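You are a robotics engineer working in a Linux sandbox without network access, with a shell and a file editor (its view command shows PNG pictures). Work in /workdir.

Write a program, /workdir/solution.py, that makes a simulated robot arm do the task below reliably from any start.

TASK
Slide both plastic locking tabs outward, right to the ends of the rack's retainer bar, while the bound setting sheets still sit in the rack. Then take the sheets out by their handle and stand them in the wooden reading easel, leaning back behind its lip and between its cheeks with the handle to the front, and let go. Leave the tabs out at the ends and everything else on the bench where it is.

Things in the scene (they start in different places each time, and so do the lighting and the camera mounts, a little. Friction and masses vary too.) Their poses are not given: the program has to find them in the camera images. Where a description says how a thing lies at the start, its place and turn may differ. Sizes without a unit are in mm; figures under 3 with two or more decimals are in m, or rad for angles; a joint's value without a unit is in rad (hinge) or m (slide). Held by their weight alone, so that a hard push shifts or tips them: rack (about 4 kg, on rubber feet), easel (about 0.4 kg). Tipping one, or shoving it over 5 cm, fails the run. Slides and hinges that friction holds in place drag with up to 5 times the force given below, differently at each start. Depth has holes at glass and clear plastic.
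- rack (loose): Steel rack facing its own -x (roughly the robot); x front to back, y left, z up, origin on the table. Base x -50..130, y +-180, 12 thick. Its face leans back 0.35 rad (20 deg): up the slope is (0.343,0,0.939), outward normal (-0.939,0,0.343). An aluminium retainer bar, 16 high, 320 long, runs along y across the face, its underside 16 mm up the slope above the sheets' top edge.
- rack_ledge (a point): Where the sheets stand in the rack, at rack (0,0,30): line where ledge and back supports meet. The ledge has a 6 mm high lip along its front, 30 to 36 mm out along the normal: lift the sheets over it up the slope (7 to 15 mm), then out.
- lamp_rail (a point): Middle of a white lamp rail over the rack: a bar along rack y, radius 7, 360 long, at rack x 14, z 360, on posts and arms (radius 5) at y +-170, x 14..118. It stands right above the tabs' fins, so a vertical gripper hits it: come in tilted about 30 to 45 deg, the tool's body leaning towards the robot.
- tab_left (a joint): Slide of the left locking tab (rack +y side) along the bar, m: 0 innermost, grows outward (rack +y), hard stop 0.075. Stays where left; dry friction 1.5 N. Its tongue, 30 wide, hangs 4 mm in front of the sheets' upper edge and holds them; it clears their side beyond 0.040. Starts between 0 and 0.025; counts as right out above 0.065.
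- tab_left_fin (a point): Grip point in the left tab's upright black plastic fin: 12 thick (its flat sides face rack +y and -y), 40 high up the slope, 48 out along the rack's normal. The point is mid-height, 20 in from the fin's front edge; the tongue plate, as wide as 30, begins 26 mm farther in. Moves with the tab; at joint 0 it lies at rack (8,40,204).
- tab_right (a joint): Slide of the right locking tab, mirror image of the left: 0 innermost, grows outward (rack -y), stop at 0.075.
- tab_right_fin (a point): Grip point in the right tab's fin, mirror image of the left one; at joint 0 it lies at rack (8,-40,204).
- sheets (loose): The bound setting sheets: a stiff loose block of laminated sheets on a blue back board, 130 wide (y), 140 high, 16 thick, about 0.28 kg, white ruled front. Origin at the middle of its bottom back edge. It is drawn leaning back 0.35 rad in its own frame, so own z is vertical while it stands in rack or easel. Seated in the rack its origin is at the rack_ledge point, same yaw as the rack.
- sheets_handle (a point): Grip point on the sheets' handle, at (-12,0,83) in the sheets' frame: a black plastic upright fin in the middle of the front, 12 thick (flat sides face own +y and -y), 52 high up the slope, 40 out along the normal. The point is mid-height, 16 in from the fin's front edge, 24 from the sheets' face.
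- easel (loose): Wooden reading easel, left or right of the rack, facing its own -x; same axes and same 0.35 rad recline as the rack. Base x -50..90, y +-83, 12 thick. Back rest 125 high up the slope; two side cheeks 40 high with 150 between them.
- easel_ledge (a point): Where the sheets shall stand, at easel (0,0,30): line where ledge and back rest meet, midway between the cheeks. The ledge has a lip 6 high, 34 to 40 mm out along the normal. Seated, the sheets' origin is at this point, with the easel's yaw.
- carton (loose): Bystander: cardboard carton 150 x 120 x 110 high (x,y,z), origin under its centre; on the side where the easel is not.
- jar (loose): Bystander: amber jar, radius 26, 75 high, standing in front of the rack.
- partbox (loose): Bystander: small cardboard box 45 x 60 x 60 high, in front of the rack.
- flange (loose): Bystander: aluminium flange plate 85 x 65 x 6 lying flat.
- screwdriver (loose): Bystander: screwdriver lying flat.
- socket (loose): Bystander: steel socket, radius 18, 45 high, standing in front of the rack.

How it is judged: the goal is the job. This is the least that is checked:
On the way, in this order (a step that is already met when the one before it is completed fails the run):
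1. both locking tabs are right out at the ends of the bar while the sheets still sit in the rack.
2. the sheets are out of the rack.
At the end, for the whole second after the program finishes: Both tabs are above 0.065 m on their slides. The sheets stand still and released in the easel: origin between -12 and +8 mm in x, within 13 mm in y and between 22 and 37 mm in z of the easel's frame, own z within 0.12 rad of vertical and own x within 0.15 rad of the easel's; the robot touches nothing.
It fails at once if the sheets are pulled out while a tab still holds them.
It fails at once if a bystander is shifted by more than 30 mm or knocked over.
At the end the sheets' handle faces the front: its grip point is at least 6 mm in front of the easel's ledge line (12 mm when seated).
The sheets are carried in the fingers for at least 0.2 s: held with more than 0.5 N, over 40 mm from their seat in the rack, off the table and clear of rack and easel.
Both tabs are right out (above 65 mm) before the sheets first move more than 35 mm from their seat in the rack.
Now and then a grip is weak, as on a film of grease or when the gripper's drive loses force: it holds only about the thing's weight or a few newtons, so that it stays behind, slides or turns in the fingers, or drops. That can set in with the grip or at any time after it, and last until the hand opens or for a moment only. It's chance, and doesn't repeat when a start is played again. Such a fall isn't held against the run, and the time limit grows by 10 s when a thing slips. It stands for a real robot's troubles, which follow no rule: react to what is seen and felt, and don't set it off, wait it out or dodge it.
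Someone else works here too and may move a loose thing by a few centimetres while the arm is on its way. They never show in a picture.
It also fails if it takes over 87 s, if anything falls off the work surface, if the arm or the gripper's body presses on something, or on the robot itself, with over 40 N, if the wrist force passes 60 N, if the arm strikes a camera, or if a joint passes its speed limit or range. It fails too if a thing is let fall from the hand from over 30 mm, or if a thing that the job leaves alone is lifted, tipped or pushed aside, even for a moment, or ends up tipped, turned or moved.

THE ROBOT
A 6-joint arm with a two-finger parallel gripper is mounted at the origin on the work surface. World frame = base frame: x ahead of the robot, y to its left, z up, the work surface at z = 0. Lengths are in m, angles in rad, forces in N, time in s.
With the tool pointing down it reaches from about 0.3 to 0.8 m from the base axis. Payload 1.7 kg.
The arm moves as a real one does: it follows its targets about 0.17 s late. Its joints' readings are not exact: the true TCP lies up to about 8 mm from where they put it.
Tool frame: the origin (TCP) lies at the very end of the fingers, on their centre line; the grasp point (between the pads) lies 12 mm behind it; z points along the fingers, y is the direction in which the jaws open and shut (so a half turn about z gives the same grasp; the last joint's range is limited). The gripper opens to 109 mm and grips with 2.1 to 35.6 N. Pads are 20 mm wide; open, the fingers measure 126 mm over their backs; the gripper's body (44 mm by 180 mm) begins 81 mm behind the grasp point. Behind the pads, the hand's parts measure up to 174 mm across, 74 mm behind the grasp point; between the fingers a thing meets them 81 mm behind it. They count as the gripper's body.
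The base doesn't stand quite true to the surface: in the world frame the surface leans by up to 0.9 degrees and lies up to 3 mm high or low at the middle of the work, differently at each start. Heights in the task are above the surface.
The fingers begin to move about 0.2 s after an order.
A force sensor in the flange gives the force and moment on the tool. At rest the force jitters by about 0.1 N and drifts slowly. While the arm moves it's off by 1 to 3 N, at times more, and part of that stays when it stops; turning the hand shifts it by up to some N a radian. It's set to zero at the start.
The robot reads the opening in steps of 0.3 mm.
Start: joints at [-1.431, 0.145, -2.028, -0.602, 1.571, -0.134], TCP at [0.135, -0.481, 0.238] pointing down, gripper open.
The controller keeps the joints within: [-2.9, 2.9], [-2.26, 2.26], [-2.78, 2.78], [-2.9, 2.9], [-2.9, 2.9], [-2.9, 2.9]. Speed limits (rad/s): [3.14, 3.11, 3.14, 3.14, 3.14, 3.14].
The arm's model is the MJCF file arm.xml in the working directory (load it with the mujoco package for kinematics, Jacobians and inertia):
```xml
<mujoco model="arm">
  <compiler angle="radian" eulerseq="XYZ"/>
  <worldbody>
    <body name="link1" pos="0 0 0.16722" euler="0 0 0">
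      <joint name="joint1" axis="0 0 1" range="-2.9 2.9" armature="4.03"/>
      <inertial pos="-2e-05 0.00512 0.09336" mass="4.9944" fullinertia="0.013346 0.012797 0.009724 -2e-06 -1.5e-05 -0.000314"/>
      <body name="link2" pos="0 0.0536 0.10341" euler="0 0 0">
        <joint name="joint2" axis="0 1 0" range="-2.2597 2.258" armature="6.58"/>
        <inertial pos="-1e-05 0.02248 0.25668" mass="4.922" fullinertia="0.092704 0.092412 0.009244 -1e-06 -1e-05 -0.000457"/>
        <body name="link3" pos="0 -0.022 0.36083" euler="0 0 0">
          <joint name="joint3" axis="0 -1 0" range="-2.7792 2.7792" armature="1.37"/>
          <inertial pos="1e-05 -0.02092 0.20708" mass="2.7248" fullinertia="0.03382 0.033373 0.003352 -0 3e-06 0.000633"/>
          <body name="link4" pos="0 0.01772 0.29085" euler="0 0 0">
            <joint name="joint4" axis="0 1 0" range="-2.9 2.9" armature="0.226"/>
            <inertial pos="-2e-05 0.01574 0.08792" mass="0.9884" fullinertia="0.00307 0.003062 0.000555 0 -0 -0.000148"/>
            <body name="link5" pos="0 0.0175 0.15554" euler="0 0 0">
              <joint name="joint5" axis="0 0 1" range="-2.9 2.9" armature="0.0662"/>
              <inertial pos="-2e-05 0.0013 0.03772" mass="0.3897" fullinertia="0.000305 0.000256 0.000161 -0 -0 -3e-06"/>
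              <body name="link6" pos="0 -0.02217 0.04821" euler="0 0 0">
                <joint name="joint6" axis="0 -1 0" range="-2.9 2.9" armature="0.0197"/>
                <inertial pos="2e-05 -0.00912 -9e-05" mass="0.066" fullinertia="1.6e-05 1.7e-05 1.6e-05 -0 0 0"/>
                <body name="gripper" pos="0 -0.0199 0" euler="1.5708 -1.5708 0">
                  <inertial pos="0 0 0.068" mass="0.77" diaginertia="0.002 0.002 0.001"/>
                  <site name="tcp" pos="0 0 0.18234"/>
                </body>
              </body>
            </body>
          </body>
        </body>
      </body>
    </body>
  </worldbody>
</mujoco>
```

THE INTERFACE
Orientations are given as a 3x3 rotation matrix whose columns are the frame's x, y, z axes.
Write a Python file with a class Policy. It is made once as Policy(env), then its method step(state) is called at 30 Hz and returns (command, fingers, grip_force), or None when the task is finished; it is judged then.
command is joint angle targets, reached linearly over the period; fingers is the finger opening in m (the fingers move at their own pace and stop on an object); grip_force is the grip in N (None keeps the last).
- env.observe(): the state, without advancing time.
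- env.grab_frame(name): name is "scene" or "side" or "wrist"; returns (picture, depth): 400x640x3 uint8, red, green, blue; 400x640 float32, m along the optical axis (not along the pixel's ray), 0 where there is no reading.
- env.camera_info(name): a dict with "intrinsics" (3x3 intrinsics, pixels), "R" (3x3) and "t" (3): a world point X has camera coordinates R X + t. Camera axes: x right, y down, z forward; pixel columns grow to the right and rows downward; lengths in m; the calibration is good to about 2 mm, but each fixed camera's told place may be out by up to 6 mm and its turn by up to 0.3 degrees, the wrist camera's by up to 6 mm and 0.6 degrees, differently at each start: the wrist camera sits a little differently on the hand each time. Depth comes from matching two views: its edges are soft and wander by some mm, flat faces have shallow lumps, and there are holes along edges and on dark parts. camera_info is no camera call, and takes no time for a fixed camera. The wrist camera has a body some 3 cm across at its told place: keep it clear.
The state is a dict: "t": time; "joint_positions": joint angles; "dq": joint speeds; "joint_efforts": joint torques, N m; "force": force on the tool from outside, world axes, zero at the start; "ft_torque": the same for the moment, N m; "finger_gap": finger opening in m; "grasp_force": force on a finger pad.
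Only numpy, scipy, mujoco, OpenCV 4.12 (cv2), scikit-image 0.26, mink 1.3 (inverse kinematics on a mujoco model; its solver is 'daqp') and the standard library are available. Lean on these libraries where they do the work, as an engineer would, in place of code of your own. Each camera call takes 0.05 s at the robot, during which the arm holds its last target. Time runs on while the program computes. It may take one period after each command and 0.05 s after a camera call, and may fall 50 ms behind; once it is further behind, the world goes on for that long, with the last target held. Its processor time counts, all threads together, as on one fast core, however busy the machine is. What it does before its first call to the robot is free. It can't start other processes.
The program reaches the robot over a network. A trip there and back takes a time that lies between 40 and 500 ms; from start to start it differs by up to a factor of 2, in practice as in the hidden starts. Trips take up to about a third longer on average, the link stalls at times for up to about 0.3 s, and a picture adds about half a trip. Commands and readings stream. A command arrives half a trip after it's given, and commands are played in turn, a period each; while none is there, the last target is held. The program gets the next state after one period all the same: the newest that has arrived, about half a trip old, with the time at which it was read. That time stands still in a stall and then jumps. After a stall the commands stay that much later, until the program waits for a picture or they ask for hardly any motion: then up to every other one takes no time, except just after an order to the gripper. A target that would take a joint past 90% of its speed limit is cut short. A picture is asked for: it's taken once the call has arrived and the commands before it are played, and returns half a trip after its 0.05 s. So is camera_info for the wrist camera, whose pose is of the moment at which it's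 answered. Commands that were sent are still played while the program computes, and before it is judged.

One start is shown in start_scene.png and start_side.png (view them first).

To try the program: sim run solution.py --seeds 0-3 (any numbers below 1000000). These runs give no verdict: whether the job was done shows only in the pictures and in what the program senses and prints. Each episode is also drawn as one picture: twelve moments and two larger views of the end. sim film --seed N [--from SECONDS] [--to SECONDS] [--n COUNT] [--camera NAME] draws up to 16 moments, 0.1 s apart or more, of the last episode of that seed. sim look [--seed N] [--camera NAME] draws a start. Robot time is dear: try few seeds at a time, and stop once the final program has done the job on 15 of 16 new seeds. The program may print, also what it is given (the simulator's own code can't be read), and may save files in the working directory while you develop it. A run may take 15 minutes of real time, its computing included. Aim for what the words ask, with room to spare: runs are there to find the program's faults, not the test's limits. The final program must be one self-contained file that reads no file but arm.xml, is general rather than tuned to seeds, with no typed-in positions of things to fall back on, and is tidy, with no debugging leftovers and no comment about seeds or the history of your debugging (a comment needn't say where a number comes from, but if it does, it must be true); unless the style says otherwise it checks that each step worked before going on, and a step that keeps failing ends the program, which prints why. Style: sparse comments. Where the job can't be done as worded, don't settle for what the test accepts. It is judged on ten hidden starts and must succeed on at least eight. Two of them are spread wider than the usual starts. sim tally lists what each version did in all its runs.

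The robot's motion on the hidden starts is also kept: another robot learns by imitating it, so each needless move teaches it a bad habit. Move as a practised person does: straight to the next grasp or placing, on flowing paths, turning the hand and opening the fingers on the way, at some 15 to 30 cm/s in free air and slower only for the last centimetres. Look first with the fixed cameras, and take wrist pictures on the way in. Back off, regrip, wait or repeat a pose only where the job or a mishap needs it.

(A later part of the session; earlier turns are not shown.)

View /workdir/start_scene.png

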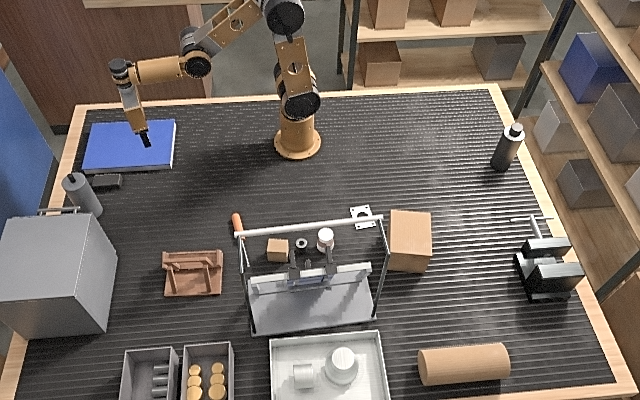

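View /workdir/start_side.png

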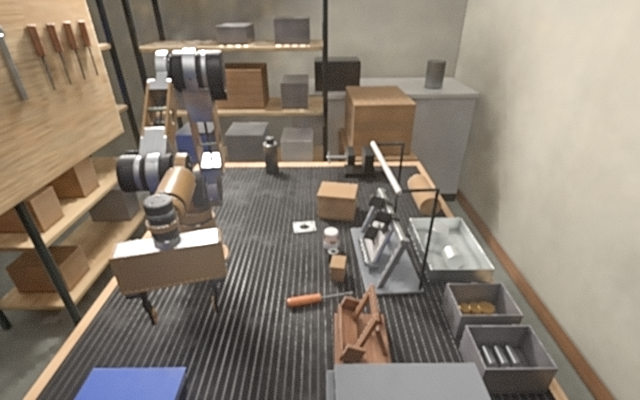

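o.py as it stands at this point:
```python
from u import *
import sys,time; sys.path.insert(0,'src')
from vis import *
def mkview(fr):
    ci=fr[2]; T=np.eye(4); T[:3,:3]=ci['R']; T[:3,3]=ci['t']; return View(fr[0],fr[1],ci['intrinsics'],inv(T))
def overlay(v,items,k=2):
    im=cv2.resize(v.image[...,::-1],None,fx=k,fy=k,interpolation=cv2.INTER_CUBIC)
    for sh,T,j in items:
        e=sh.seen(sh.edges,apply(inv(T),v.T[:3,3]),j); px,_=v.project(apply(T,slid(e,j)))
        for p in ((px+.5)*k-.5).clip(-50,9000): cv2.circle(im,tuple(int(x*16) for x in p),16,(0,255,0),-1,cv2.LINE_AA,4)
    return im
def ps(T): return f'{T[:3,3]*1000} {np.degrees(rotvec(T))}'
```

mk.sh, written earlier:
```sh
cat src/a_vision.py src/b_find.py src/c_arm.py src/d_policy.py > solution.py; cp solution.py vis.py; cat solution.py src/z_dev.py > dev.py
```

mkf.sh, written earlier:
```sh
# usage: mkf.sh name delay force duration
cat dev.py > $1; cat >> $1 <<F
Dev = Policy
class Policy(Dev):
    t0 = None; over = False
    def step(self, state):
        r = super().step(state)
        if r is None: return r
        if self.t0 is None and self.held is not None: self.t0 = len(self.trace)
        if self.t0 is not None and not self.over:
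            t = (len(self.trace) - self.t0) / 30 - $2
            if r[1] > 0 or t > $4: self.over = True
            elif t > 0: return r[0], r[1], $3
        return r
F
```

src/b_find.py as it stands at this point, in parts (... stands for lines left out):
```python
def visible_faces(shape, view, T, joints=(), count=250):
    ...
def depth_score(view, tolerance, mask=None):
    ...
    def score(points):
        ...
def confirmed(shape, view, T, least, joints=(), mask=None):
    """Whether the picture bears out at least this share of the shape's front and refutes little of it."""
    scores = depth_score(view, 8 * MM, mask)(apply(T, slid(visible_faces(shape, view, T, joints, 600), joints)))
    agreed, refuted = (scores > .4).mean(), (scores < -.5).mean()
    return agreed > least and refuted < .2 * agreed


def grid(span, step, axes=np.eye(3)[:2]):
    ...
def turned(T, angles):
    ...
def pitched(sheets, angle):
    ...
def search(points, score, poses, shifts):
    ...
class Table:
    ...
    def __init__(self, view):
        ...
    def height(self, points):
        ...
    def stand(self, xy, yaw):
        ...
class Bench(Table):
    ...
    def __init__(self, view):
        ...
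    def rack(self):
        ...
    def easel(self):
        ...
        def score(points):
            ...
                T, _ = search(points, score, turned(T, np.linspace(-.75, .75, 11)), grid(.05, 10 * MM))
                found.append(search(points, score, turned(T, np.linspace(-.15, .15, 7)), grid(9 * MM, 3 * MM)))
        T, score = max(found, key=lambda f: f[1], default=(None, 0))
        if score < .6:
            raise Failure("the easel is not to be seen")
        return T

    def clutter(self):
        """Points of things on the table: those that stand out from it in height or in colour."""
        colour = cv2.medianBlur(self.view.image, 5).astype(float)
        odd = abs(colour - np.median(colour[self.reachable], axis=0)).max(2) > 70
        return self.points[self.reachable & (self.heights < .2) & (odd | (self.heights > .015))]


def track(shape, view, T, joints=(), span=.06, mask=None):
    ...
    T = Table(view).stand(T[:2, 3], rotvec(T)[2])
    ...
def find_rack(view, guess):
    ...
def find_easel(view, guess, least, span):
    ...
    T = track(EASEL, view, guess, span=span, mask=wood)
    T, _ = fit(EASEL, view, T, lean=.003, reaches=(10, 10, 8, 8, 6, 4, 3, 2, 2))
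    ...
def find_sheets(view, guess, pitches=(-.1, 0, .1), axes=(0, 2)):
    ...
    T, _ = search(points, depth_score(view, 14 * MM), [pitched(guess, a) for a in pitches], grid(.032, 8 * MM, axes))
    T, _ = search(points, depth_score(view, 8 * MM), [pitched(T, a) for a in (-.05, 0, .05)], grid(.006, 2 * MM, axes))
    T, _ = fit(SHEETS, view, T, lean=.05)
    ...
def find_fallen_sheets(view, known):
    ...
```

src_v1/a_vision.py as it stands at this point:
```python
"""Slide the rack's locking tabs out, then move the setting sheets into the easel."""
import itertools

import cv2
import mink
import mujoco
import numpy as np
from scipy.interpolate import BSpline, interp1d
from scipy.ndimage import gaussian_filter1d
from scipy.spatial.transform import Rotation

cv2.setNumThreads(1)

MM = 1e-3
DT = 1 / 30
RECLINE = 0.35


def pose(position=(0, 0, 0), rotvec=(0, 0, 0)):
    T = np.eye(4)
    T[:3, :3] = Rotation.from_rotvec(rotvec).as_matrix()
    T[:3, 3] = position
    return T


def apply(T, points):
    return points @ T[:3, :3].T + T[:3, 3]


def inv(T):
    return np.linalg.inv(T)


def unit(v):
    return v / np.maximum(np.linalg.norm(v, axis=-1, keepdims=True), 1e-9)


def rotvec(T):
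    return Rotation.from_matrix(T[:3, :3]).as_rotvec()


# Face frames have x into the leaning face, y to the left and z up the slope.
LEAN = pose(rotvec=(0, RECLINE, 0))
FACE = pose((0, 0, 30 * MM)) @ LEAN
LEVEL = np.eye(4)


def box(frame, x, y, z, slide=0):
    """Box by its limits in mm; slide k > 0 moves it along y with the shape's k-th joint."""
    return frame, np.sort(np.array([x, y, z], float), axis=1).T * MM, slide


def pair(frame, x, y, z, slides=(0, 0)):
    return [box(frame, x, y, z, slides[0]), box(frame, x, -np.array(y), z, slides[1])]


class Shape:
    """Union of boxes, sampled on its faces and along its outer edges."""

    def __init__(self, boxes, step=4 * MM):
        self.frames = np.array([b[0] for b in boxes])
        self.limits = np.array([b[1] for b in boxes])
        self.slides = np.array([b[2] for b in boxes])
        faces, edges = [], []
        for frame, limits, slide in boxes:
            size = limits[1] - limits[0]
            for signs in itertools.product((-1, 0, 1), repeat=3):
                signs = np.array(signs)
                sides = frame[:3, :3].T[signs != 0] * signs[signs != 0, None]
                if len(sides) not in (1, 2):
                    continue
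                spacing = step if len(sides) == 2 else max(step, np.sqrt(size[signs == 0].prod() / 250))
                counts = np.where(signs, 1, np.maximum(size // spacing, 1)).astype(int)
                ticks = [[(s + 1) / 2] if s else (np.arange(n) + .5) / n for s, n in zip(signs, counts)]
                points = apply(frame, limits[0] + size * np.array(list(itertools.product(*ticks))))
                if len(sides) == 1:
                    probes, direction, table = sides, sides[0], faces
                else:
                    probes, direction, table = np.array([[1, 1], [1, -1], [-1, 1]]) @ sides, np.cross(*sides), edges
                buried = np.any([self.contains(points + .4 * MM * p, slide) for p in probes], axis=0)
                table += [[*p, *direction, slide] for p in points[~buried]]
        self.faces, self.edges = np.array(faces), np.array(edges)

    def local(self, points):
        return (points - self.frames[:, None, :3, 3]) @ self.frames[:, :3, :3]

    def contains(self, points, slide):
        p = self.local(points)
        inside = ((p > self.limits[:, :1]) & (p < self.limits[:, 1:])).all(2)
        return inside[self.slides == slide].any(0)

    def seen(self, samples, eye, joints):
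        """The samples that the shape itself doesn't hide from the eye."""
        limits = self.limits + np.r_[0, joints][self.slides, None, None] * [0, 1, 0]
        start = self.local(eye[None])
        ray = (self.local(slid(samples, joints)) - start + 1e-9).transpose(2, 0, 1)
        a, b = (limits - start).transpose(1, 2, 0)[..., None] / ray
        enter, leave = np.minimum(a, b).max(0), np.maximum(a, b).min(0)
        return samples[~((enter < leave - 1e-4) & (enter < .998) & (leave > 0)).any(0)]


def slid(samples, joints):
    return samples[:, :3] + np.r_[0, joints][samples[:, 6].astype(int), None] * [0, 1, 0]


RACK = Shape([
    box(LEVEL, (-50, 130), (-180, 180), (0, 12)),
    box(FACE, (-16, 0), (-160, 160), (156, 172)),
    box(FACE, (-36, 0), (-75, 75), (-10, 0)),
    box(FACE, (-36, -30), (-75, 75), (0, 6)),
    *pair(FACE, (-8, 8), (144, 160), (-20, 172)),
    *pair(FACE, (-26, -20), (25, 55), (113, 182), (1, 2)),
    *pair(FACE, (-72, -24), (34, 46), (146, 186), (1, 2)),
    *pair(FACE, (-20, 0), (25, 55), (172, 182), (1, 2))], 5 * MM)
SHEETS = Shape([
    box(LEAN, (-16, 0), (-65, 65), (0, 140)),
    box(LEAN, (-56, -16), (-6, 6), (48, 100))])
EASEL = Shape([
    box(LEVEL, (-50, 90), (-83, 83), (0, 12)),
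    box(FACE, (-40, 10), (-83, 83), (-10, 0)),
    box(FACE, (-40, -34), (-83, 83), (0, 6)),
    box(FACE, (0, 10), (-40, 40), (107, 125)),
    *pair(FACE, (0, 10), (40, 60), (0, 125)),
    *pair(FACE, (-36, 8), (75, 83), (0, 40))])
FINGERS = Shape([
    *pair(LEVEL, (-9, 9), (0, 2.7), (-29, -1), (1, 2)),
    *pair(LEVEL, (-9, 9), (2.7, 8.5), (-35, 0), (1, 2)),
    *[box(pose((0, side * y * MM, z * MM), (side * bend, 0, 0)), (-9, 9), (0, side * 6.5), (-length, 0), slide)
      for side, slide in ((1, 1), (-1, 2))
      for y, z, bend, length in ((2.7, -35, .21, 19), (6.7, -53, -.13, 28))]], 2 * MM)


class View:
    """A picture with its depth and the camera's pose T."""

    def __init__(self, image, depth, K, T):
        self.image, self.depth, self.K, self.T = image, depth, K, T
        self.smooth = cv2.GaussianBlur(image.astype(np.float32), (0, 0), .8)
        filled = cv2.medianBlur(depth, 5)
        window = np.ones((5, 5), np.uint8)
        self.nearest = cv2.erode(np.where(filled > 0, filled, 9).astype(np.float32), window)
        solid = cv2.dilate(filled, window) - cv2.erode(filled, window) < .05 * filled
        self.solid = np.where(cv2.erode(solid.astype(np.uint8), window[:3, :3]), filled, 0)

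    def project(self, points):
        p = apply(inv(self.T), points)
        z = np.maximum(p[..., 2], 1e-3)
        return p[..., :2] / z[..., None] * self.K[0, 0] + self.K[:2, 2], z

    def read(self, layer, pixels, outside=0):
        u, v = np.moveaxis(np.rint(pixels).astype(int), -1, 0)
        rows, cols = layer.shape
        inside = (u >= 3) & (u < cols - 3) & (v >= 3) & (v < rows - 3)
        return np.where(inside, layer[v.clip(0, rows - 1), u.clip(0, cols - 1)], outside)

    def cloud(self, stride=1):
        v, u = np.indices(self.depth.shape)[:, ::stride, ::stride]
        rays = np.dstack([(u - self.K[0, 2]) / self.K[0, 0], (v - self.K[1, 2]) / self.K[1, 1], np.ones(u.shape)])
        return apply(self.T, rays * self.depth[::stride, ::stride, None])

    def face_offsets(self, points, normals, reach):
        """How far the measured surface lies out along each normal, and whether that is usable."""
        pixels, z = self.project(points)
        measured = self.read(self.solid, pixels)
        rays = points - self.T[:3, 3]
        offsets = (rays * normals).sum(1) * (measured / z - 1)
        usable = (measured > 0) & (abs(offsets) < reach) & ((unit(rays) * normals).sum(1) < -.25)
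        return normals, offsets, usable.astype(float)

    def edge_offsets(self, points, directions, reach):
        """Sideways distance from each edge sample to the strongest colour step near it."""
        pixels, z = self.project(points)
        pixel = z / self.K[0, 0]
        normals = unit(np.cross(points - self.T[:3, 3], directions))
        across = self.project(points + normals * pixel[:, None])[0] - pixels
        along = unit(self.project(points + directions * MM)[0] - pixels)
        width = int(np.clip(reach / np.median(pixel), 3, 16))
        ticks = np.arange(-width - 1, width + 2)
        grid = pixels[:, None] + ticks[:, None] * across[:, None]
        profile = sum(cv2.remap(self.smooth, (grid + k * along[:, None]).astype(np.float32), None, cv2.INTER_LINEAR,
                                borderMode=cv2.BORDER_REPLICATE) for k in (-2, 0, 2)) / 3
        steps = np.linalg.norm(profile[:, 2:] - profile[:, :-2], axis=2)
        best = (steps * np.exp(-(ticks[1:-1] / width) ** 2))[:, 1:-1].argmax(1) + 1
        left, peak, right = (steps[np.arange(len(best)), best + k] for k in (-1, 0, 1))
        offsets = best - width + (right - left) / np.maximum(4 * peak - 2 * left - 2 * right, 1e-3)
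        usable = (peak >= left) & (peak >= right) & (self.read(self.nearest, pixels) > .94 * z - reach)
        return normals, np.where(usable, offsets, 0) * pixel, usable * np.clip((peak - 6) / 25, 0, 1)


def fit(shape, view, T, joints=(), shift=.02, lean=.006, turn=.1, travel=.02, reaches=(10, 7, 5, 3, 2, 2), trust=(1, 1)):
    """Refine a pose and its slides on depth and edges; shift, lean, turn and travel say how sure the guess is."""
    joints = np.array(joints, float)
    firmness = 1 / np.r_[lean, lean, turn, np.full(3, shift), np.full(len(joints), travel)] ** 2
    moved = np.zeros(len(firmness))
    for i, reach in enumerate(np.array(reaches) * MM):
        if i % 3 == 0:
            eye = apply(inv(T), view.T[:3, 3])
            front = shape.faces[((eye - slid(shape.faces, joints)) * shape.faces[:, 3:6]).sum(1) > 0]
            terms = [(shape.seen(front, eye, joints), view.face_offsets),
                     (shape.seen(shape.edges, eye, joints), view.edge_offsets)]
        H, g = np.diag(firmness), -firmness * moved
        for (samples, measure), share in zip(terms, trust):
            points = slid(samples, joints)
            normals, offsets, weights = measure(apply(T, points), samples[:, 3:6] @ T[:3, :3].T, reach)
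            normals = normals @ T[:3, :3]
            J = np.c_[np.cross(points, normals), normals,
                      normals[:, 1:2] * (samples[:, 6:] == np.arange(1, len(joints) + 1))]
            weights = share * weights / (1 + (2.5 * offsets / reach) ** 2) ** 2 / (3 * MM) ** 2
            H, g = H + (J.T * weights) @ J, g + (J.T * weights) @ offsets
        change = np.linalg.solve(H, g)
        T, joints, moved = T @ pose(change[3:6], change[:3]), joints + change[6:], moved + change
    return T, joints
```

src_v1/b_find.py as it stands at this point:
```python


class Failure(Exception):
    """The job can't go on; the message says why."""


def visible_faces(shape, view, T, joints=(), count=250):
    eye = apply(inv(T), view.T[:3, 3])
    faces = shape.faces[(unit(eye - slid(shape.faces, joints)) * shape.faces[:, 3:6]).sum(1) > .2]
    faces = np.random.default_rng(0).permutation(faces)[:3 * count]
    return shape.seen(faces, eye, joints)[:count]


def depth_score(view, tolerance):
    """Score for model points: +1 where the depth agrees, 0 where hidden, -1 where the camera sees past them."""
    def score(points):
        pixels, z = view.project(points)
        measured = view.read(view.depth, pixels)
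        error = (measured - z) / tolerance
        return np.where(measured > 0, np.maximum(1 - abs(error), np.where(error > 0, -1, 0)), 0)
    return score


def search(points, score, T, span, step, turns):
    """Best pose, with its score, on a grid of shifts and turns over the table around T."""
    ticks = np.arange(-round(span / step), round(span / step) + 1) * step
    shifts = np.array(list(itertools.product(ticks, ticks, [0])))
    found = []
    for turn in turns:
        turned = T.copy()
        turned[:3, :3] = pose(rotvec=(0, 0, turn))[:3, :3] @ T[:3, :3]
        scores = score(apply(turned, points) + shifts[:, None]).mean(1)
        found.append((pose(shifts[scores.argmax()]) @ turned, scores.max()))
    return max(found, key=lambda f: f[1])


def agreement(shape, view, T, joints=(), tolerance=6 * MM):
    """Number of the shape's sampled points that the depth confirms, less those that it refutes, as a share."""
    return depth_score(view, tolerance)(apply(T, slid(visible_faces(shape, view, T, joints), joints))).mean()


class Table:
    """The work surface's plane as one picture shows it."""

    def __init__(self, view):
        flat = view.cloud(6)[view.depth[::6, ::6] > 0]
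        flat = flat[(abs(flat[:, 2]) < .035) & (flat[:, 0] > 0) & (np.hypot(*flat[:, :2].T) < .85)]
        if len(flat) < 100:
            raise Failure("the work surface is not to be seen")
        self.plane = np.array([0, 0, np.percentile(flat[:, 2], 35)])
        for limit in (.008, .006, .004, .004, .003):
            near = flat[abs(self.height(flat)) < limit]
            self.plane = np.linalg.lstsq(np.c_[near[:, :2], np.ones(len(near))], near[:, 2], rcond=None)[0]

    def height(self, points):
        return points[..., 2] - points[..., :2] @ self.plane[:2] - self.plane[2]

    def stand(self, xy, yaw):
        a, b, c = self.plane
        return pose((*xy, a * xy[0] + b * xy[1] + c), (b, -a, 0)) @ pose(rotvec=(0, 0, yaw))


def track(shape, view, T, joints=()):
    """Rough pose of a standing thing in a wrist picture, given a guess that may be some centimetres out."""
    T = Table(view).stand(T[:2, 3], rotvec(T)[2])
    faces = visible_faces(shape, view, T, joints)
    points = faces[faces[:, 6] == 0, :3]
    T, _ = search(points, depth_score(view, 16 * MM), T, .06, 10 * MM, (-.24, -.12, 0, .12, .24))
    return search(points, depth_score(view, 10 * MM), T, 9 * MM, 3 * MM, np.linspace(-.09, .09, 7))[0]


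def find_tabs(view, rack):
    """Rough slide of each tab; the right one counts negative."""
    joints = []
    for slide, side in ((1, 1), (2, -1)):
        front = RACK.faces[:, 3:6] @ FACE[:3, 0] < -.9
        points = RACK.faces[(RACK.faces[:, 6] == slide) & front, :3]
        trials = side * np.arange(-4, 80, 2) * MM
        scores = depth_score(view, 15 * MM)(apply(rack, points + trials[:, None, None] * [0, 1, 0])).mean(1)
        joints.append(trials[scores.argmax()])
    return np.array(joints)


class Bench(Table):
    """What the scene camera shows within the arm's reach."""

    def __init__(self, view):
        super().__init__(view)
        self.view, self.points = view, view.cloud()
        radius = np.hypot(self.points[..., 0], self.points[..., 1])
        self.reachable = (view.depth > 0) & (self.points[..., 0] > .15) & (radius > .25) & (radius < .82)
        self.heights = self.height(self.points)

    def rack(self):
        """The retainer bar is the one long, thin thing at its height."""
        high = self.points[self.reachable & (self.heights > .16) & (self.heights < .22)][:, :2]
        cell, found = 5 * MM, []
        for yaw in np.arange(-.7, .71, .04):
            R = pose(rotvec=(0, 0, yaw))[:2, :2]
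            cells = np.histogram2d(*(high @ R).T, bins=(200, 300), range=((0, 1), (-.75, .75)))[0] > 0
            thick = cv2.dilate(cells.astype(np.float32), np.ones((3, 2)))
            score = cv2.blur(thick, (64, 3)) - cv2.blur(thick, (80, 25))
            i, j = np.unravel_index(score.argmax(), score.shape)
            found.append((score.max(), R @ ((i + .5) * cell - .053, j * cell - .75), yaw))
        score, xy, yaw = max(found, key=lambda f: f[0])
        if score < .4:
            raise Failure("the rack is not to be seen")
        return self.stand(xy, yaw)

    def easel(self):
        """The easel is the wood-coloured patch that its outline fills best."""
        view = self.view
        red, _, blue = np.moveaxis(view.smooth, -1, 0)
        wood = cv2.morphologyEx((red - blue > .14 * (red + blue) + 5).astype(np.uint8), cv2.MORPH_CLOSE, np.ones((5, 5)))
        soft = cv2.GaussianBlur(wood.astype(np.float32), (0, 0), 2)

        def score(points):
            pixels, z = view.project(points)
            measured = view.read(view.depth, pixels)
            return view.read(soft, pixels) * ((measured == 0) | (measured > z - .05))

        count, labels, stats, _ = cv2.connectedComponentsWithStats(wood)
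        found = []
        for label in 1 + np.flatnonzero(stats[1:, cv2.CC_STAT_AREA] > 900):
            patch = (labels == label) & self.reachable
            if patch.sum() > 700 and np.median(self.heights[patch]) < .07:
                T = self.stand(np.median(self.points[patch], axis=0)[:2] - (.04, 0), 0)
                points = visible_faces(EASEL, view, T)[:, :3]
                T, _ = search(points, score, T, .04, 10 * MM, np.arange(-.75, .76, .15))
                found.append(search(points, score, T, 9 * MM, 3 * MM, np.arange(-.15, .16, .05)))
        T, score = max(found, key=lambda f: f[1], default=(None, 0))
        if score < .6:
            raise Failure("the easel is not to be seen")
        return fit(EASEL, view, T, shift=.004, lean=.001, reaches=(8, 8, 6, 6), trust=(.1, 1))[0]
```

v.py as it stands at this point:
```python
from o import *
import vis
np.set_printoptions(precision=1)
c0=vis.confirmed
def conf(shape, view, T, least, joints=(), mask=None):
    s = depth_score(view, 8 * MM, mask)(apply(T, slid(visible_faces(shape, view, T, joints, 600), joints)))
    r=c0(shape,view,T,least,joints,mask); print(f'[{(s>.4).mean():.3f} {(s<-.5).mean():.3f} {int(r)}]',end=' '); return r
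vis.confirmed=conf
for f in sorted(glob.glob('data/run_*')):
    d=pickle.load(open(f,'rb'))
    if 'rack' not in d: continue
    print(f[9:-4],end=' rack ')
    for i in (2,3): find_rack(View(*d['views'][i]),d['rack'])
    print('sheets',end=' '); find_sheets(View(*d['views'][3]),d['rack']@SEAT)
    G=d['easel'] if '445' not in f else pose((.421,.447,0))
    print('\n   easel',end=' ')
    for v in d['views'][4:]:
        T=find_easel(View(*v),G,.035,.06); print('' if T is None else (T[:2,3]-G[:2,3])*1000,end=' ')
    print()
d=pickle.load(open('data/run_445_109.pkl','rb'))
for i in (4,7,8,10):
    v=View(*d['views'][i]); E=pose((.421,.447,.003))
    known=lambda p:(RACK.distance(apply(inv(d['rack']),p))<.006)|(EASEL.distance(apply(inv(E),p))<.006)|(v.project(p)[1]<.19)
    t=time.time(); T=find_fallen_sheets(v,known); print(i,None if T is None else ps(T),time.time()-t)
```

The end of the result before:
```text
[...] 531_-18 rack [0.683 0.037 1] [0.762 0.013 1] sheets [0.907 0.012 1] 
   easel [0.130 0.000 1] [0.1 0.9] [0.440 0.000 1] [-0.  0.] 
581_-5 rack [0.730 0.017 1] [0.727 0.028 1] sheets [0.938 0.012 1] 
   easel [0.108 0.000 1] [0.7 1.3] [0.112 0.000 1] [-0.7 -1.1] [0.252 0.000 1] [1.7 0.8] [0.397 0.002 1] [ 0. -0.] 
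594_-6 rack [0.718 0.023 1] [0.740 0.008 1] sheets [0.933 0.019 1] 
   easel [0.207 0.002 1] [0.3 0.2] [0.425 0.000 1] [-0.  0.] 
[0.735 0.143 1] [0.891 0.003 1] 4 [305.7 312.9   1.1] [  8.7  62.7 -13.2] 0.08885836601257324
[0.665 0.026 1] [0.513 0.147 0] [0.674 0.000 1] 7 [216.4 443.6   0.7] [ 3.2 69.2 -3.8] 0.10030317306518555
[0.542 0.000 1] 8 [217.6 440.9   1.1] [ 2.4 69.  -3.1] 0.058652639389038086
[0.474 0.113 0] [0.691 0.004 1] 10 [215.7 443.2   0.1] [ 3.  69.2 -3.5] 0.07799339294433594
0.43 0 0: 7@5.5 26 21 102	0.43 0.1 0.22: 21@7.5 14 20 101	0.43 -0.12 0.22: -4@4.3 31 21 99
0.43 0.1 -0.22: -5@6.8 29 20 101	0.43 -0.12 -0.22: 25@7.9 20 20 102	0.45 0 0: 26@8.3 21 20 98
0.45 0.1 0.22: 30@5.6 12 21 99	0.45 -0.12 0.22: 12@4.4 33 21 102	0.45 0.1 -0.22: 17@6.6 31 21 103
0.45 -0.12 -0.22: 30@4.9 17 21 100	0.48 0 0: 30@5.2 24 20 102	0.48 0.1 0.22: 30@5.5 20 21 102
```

```bash
cd /workdir; sed -i 's/refuted < .2 \* agreed/refuted < .1 * agreed + .004/' src/b_find.py; sed -i 's/least=.035/least=.025/' src/d_policy.py
sed -i "s/print(f\"{state\['t'\]:.1f} R\", ps(self.rack), getattr/print(f\"{state['t']:.1f}\", getattr/" src/z_dev.py
sh mk.sh; sh mkf.sh f1.py 0.8 2.1 99; sh mkf.sh f2.py 1.3 2.1 99; sh mkf.sh f3.py 3.3 2.1 99; (sim run f2.py --seeds 12,14; sim run f1.py --seeds 15,16; sim run f3.py --seeds 17) | grep -v "run$"
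```

```text
seed 12: ran (22.14 s, 0.53 s of it while the program computed)
  peaks (forces smoothed over 0.04 s; joint_speed as a share of its limit): {'wrist_N': 12.77, 'joint_speed': 0.49}
  printed:
    data/run_445_109.pkl
    0.0 [] E [418.1 443.8  -9.2] [-0.5 -0.7  0. ] S/E None
    4.0 [23.7  3. ] E [424.2 442.1   5.8] [ 0.3 -1.2 -0. ] S/E None
    9.5 [74.7 74.2] E [424.2 442.1   5.8] [ 0.3 -1.2 -0. ] S/E [  21.5 -343.1   28.2] [-0.3  0.3 -6.3]
    Mishap: the grip on the sheets gave way
    12.9 [74.7 74.2] E [424.2 442.1   5.8] [ 0.3 -1.2 -0. ] S/E [  23.  -342.6   28. ] [-0.  -0.1 -6.1]
    17.4 [74.7 74.2] E [419.4 443.7   1.9] [ 0.5 -0.8  0.3] S/E [-14.2  -1.2 101.4] [ -0.  -10.1  -0.4]
    Done: both tabs are out and the sheets stand in the easel.
    20.4 [74.7 74.2] E [419.  443.    2.5] [ 0.4 -0.8  0.1] S/E [-0.4  0.4 28.7] [ 0.2 -0.   0.1]
seed 14: ran (25.27 s, 0.78 s of it while the program computed)
  peaks (forces smoothed over 0.04 s; joint_speed as a share of its limit): {'wrist_N': 18.47, 'joint_speed': 0.48}
  printed:
    data/run_520_82.pkl
    0.0 [] E [443.  422.5   3.1] [-0.2 -0.3 40.1] S/E None
    3.9 [ 4.1 21.1] E [443.  422.5   3.1] [-0.2 -0.3 40.1] S/E None
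    9.3 [75.2 76. ] E [443.  422.5   3.1] [-0.2 -0.3 40.1] S/E [-168.5 -320.2   28.8] [  0.2  -0.8 -34.5]
    Mishap: the grip on the sheets gave way
    14.7 [75.2 76. ] E [443.  422.5   3.1] [-0.2 -0.3 40.1] S/E [-352.3 -165.2   -4.2] [-8.8 69.  12.5]
    21.0 [75.2 76. ] E [443.  422.5   3.1] [-0.2 -0.3 40.1] S/E [-21.2  -0.9  95.6] [ 0.  -9.5 -0.2]
    22.1 [75.2 76. ] E [443.  422.5   3.1] [-0.2 -0.3 40.1] S/E [ 0.7 -0.  90.5] [ 0.  -9.8 -0.1]
    Stopped: the wrist camera doesn't find the easel
    23.6 [75.2 76. ] E [443.  422.5   3.1] [-0.2 -0.3 40.1] S/E [ -50.8 -103.7  108.8] [ 0.1 -9.7  0.1]
seed 12 drawn, picture: /workdir/pics/film_38_12.png
seed 14 drawn, picture: /workdir/pics/film_38_14.png
seed 15: ran (31.62 s, 0.72 s of it while the program computed)
  peaks (forces smoothed over 0.04 s; joint_speed as a share of its limit): {'wrist_N': 14.77, 'joint_speed': 0.46}
  printed:
    data/run_482_42.pkl
    0.0 [] E [386.  406.1  -1.8] [ 0.8 -0.3 11.5] S/E None
    3.7 [5.3 0.8] E [393.7 399.2   8. ] [ 1.3 -0.3  6.8] S/E None
    9.2 [74.5 74.4] E [393.7 399.2   8. ] [ 1.3 -0.3  6.8] S/E [  51.2 -361.6   29.5] [  0.2  -0.1 -15.1]
    14.8 [74.5 74.4] E [393.7 399.2   8. ] [ 1.3 -0.3  6.8] S/E [-108.6   -0.4  109.5] [ 0.2 54.5  0.2]
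    Mishap: the sheets turned in the fingers and were laid down for a new grip
    18.4 [74.5 74.4] E [393.7 399.2   8. ] [ 1.3 -0.3  6.8] S/E [-390.4    0.3   -3.5] [ 0.1 70.4  0.5]
    25.9 [74.5 74.4] E [393.7 399.2   8. ] [ 1.3 -0.3  6.8] S/E [-30.3   1.4  95.9] [ 0.4 -2.9  0.1]
    27.1 [74.5 74.4] E [389.9 400.9   5.1] [1.6 0.1 7.3] S/E [ 3.5 -1.7 93.3] [-0.4 -4.8 -0.4]
    Done: both tabs are out and the sheets stand in the easel.
    30.0 [74.5 74.4] E [389.2 400.3   4.3] [1.5 0.1 7.2] S/E [-0.9  1.  29. ] [-0.   0.3  0.2]
seed 16: ran (28.62 s, 0.82 s of it while the program computed)
  peaks (forces smoothed over 0.04 s; joint_speed as a share of its limit): {'wrist_N': 11.33, 'joint_speed': 0.5}; upsets: ['easel was moved 20 mm at 13.8 s']
  printed:
    data/run_544_-38.pkl
    0.0 [] E [421.9 326.6  -4.1] [-0.2  0.1  0. ] S/E None
    3.8 [22.8 23.8] E [425.4 317.    4.6] [-0.2 -0.3  3.5] S/E None
    9.2 [74.7 74.6] E [425.4 317.    4.6] [-0.2 -0.3  3.5] S/E [  91.7 -372.2   27.3] [ 0.1  0.2 -6.7]
    14.9 [74.7 74.6] E [425.4 317.    4.6] [-0.2 -0.3  3.5] S/E [-114.1   -3.4   94.5] [-2.1 58.3 -0.1]
    Mishap: the grip on the sheets gave way
    17.3 [74.7 74.6] E [440.5 315.5   4.6] [0.2 0.1 3.2] S/E [-206.1   11.8    3.7] [-7.8 69.8  5.8]
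    23.2 [74.7 74.6] E [442.9 314.4   3.8] [ 0.1 -0.1  3.3] S/E [ -55.4 -102.8  109.4] [ 0.2  1.4 -0.4]
    Done: both tabs are out and the sheets stand in the easel.
    26.8 [74.7 74.6] E [441.  315.8   3.2] [0.2 0.1 3.5] S/E [-0.4 -1.8 28.8] [ 0.2 -0.  -0. ]
seed 15 drawn, picture: /workdir/pics/film_40_15.png
seed 16 drawn, picture: /workdir/pics/film_40_16.png
seed 17: ran (19.4 s, 0.49 s of it while the program computed)
  peaks (forces smoothed over 0.04 s; joint_speed as a share of its limit): {'wrist_N': 18.97, 'joint_speed': 0.38}
  printed:
    data/run_516_79.pkl
    0.0 [] E [465.9 418.3  11.5] [ 0.5 -0.4 43. ] S/E None
    3.8 [ 6.8 16.5] E [465.9 418.3  11.5] [ 0.5 -0.4 43. ] S/E None
    9.2 [75.2 76.3] E [465.9 418.3  11.5] [ 0.5 -0.4 43. ] S/E [-199.6 -278.2   26. ] [  0.2  -0.5 -46.1]
    14.4 [75.2 76.3] E [448.7 455.8   9.5] [ 1.2 -0.7 26.4] S/E [-18.1 -46.1 101.4] [ 0.9 -9.2 16.2]
    Done: both tabs are out and the sheets stand in the easel.
    17.8 [75.2 76.3] E [449.5 452.4  10. ] [ 1.1 -0.7 26.3] S/E [ 0.7  2.8 29.7] [ 0.1 -0.2  0.1]
seed 17 drawn, picture: /workdir/pics/film_41_17.png
```

```bash
cd /workdir; cat > v.py <<'E'
from o import *
out=[]
for k in ('520_82','516_79'):
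    d=pickle.load(open(f'data/run_{k}.pkl','rb')); v=View(*d['views'][0]); E=Bench(v).easel()
    a=overlay(v,[(EASEL,E,())],4)[700:1300,1300:2200]; b=cv2.resize(v.image[175:325,325:550,::-1],None,fx=4,fy=4,interpolation=cv2.INTER_CUBIC); c=cv2.resize(v.wood(.14)[175:325,325:550]*255,None,fx=4,fy=4)
    out.append(np.hstack([a[:,:700],b[:,:700],np.dstack([c]*3)[:,:700]]))
    ims=[x[0][...,::-1] for x in d['views']]; w=np.hstack([ims[2],ims[4],ims[-1]]); out.append(cv2.resize(w,(2100,437)))
cv2.imwrite('pics/z.png',np.vstack(out))
E
python v.py
```

View /workdir/pics/z.png

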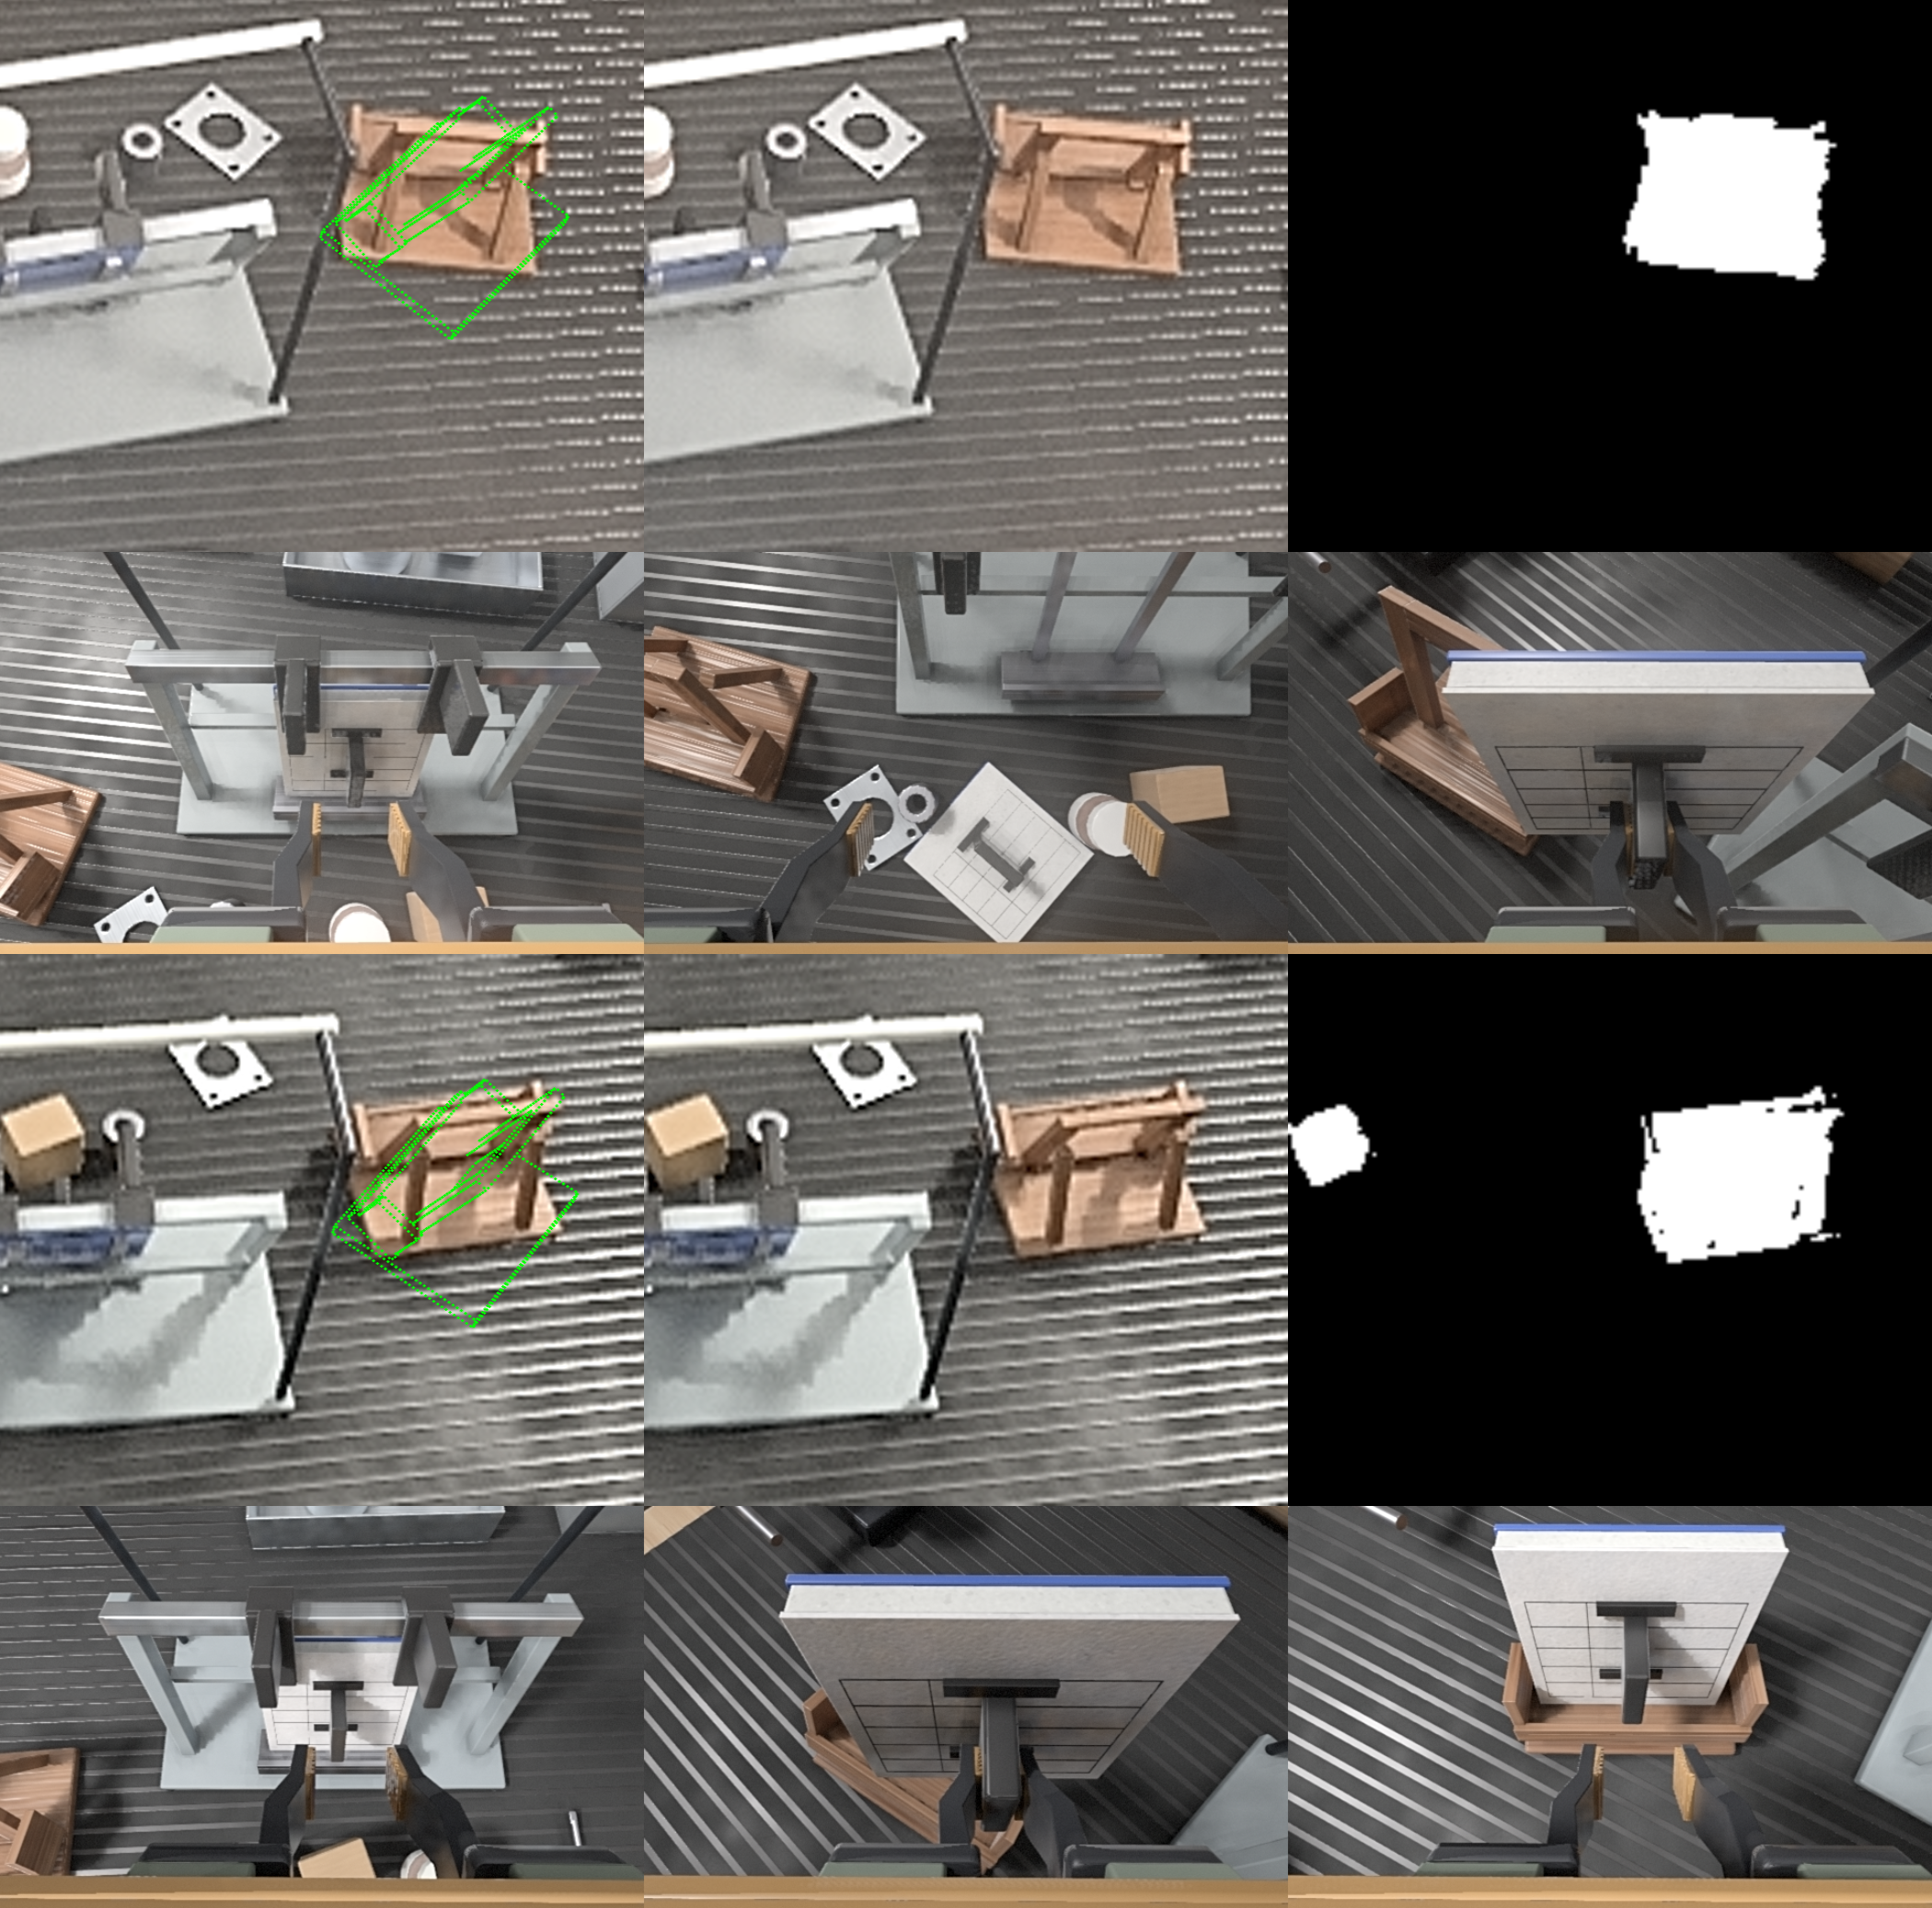

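```bash
cd /workdir; python - <<'E'
s=open('src/a_vision.py').read()
s=s.replace('''        faces, edges = [], []
''','''        self.corners = np.array([apply(b[0], np.array(list(itertools.product(*b[1].T)))) for b in boxes])
        faces, edges = [], []
''')
open('src/a_vision.py','w').write(s)
s=open('src/b_find.py').read()
a=s.index("    def easel(self)"); b=s.index("    def clutter")
s=s[:a]+'''    def easel(self):
        """The easel is the low, wood-coloured patch that its outline matches best."""
        wood = cv2.morphologyEx(self.view.wood(.14), cv2.MORPH_CLOSE, np.ones((5, 5)))
        _, labels, stats, _ = cv2.connectedComponentsWithStats(wood)
        wood, found = np.pad(wood.astype(np.float32), 100), []
        for label in 1 + np.flatnonzero(stats[1:, cv2.CC_STAT_AREA] > 900):
            patch = (labels == label) & self.reachable
            if patch.sum() > 700 and np.median(self.heights[patch]) < .07:
                best = (0, np.median(self.points[patch], axis=0)[:2] - (.04, 0), 0)
                for turns in (np.linspace(-.7, .7, 15), np.linspace(-.1, .1, 11)):
                    best = max((self.match(wood, best[1], best[2] + turn) for turn in turns), key=lambda f: f[0])
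                found.append(best)
        score, xy, yaw = max(found, key=lambda f: f[0], default=(0, None, None))
        if score < .55:
            raise Failure("the easel is not to be seen")
        return self.stand(xy, yaw)

    def match(self, wood, xy, yaw):
        """Score and place of the easel's outline at this yaw, near xy, in a mask padded by 100 pixels."""
        T = self.stand(xy, yaw)
        corners = self.view.project(apply(T, EASEL.corners))[0]
        u, v = corners.min((0, 1)).astype(int) - 4
        outline = np.zeros(np.ptp(corners, axis=(0, 1)).astype(int)[::-1] + 10, np.float32)
        for part in corners:
            cv2.fillConvexPoly(outline, cv2.convexHull(np.int32((part - (u, v)) * 16)), 1, shift=4)
        window = wood[v + 80:v + 120 + outline.shape[0], u + 80:u + 120 + outline.shape[1]]
        mismatch, _, at, _ = cv2.minMaxLoc(cv2.matchTemplate(window, outline, cv2.TM_SQDIFF))
        pixels = self.view.project(T[:3, 3] + np.array([[0, 0, 0], [MM, 0, 0], [0, MM, 0]]))[0]
        shift = np.linalg.solve((pixels[1:] - pixels[0]).T, np.array(at) - 20) * MM
        return 1 - mismatch / outline.sum(), xy + shift, yaw

'''+s[b:]
open('src/b_find.py','w').write(s)
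E
sh mk.sh; cat > v.py <<'E'
from o import *
import vis
np.set_printoptions(precision=1)
out=[]; seen=set()
m0=Bench.match; S=[]
def mm(self,*a): r=m0(self,*a); S.append(r[0]); return r
Bench.match=mm
for f in sorted(glob.glob('data/run_*')):
    d=pickle.load(open(f,'rb')); v=View(*d['views'][0]); key=v.T[0,3].round(5)
    if key in seen: continue
    seen.add(key); b=Bench(v); S.clear(); t=time.time(); E=b.easel(); t=time.time()-t
    T=find_easel(View(*d['views'][2]),E,.1,.03)
    print(f[9:-4],ps(E),round(max(S),2),len(S),round(t,3),'' if T is None else ps(inv(E)@T))
    px=v.project(E[:3,3])[0].astype(int)*3; out.append(overlay(v,[(EASEL,E,())],3)[px[1]-100:px[1]+140,px[0]-150:px[0]+150])
while len(out)%6: out.append(out[0]*0)
cv2.imwrite('pics/z.png',np.vstack([np.hstack(out[i:i+6]) for i in range(0,len(out),6)]))
E
python v.py
```

View /workdir/pics/z.png

```text
445_109 [415.4 443.4  -9.2] [-0.5 -0.7 -1.1] 0.94 26 0.058 [ 9.  -1.2 14.9] [ 0.8 -0.5  1.1]
461_39 [406.6 368.    0.6] [ 0.7 -0.1 -8. ] 0.91 26 0.052 [15.4 -3.8  7.5] [ 0.3 -0.5  2.4]
472_-103 [ 417.6 -433.    -3.5] [ 0.7 -0.1 -5.7] 0.93 26 0.052 [ -2.6 -12.9  -0. ] [ 0.  -0.5 -3.3]
482_42 [390.4 404.9  -1.7] [ 0.8 -0.2  6.9] 0.92 26 0.054 [ 2.6 -6.   9.8] [ 0.5 -0.1  0.1]
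502_-20 [ 461.8 -358.4   -7.4] [ 0.2 -0.9  2.3] 0.94 26 0.052 [-3.5  2.   3. ] [ 0.5 -0.4 -2.2]
504_-10 [485.4 342.7  -0.4] [-0.3 -0.3  0. ] 0.95 26 0.054 [11.5  4.3 -2. ] [-0.  -0.5 -0.6]
516_79 [430.  430.6  11.6] [ 0.6 -0.2  2.3] 0.84 26 0.053 [-2.6  4.6 -1.9] [ 0.5 -0.5 -0.3]
519_-26 [ 420.2 -384.5   -4.2] [ 0.5  0.1 -6.9] 0.93 26 0.051 [-2.1  3.9 -3.2] [ 0.7 -0.6 -0.4]
520_82 [409.3 436.6   3.1] [ -0.   -0.4 -10.3] 0.89 26 0.048 [ 6.1 -1.3 -0.9] [ 0.5 -0.5 -0.4]
524_-20 [ 406.1 -359.6   -2.8] [ 0.2  0.3 10.3] 0.93 26 0.054 [-1.4  8.2  4.9] [ 0.4 -0.2 -3.7]
531_-18 [409.9 361.6  10.8] [ 0.4  0.2 -3.4] 0.94 26 0.052 [-0.3 -0.2 -3.8] [ 0.4 -0.2 -3. ]
544_-38 [418.7 325.8  -4.1] [-0.2  0.1  4.6] 0.94 26 0.052 [ 6.  -9.3  8.7] [-0.  -0.4 -1.1]
560_89 [ 477.9 -304.3    1.9] [-0.3  0.1 -6.9] 0.92 26 0.052 
570_27 [499.7 340.4  -3. ] [0.1 0.4 2.3] 0.88 26 0.057 [ 2.8 -3.8  6.6] [ 0.2 -0.2 -2.1]
581_-5 [505.8 345.8  -2. ] [0.1 0.2 8. ] 0.92 26 0.055 [ 6.7 -3.7  5.9] [ 0.1 -0.7 -1. ]
583_-7 [ 439.9 -337.     3.3] [ -0.1   0.3 -10.3] 0.94 26 0.058 
591_3 [513.4 353.3   2.8] [-0.1  0.4 -2.3] 0.94 26 0.055 [11.9  1.2  2.5] [ 0.3 -0.5  1.9]
```

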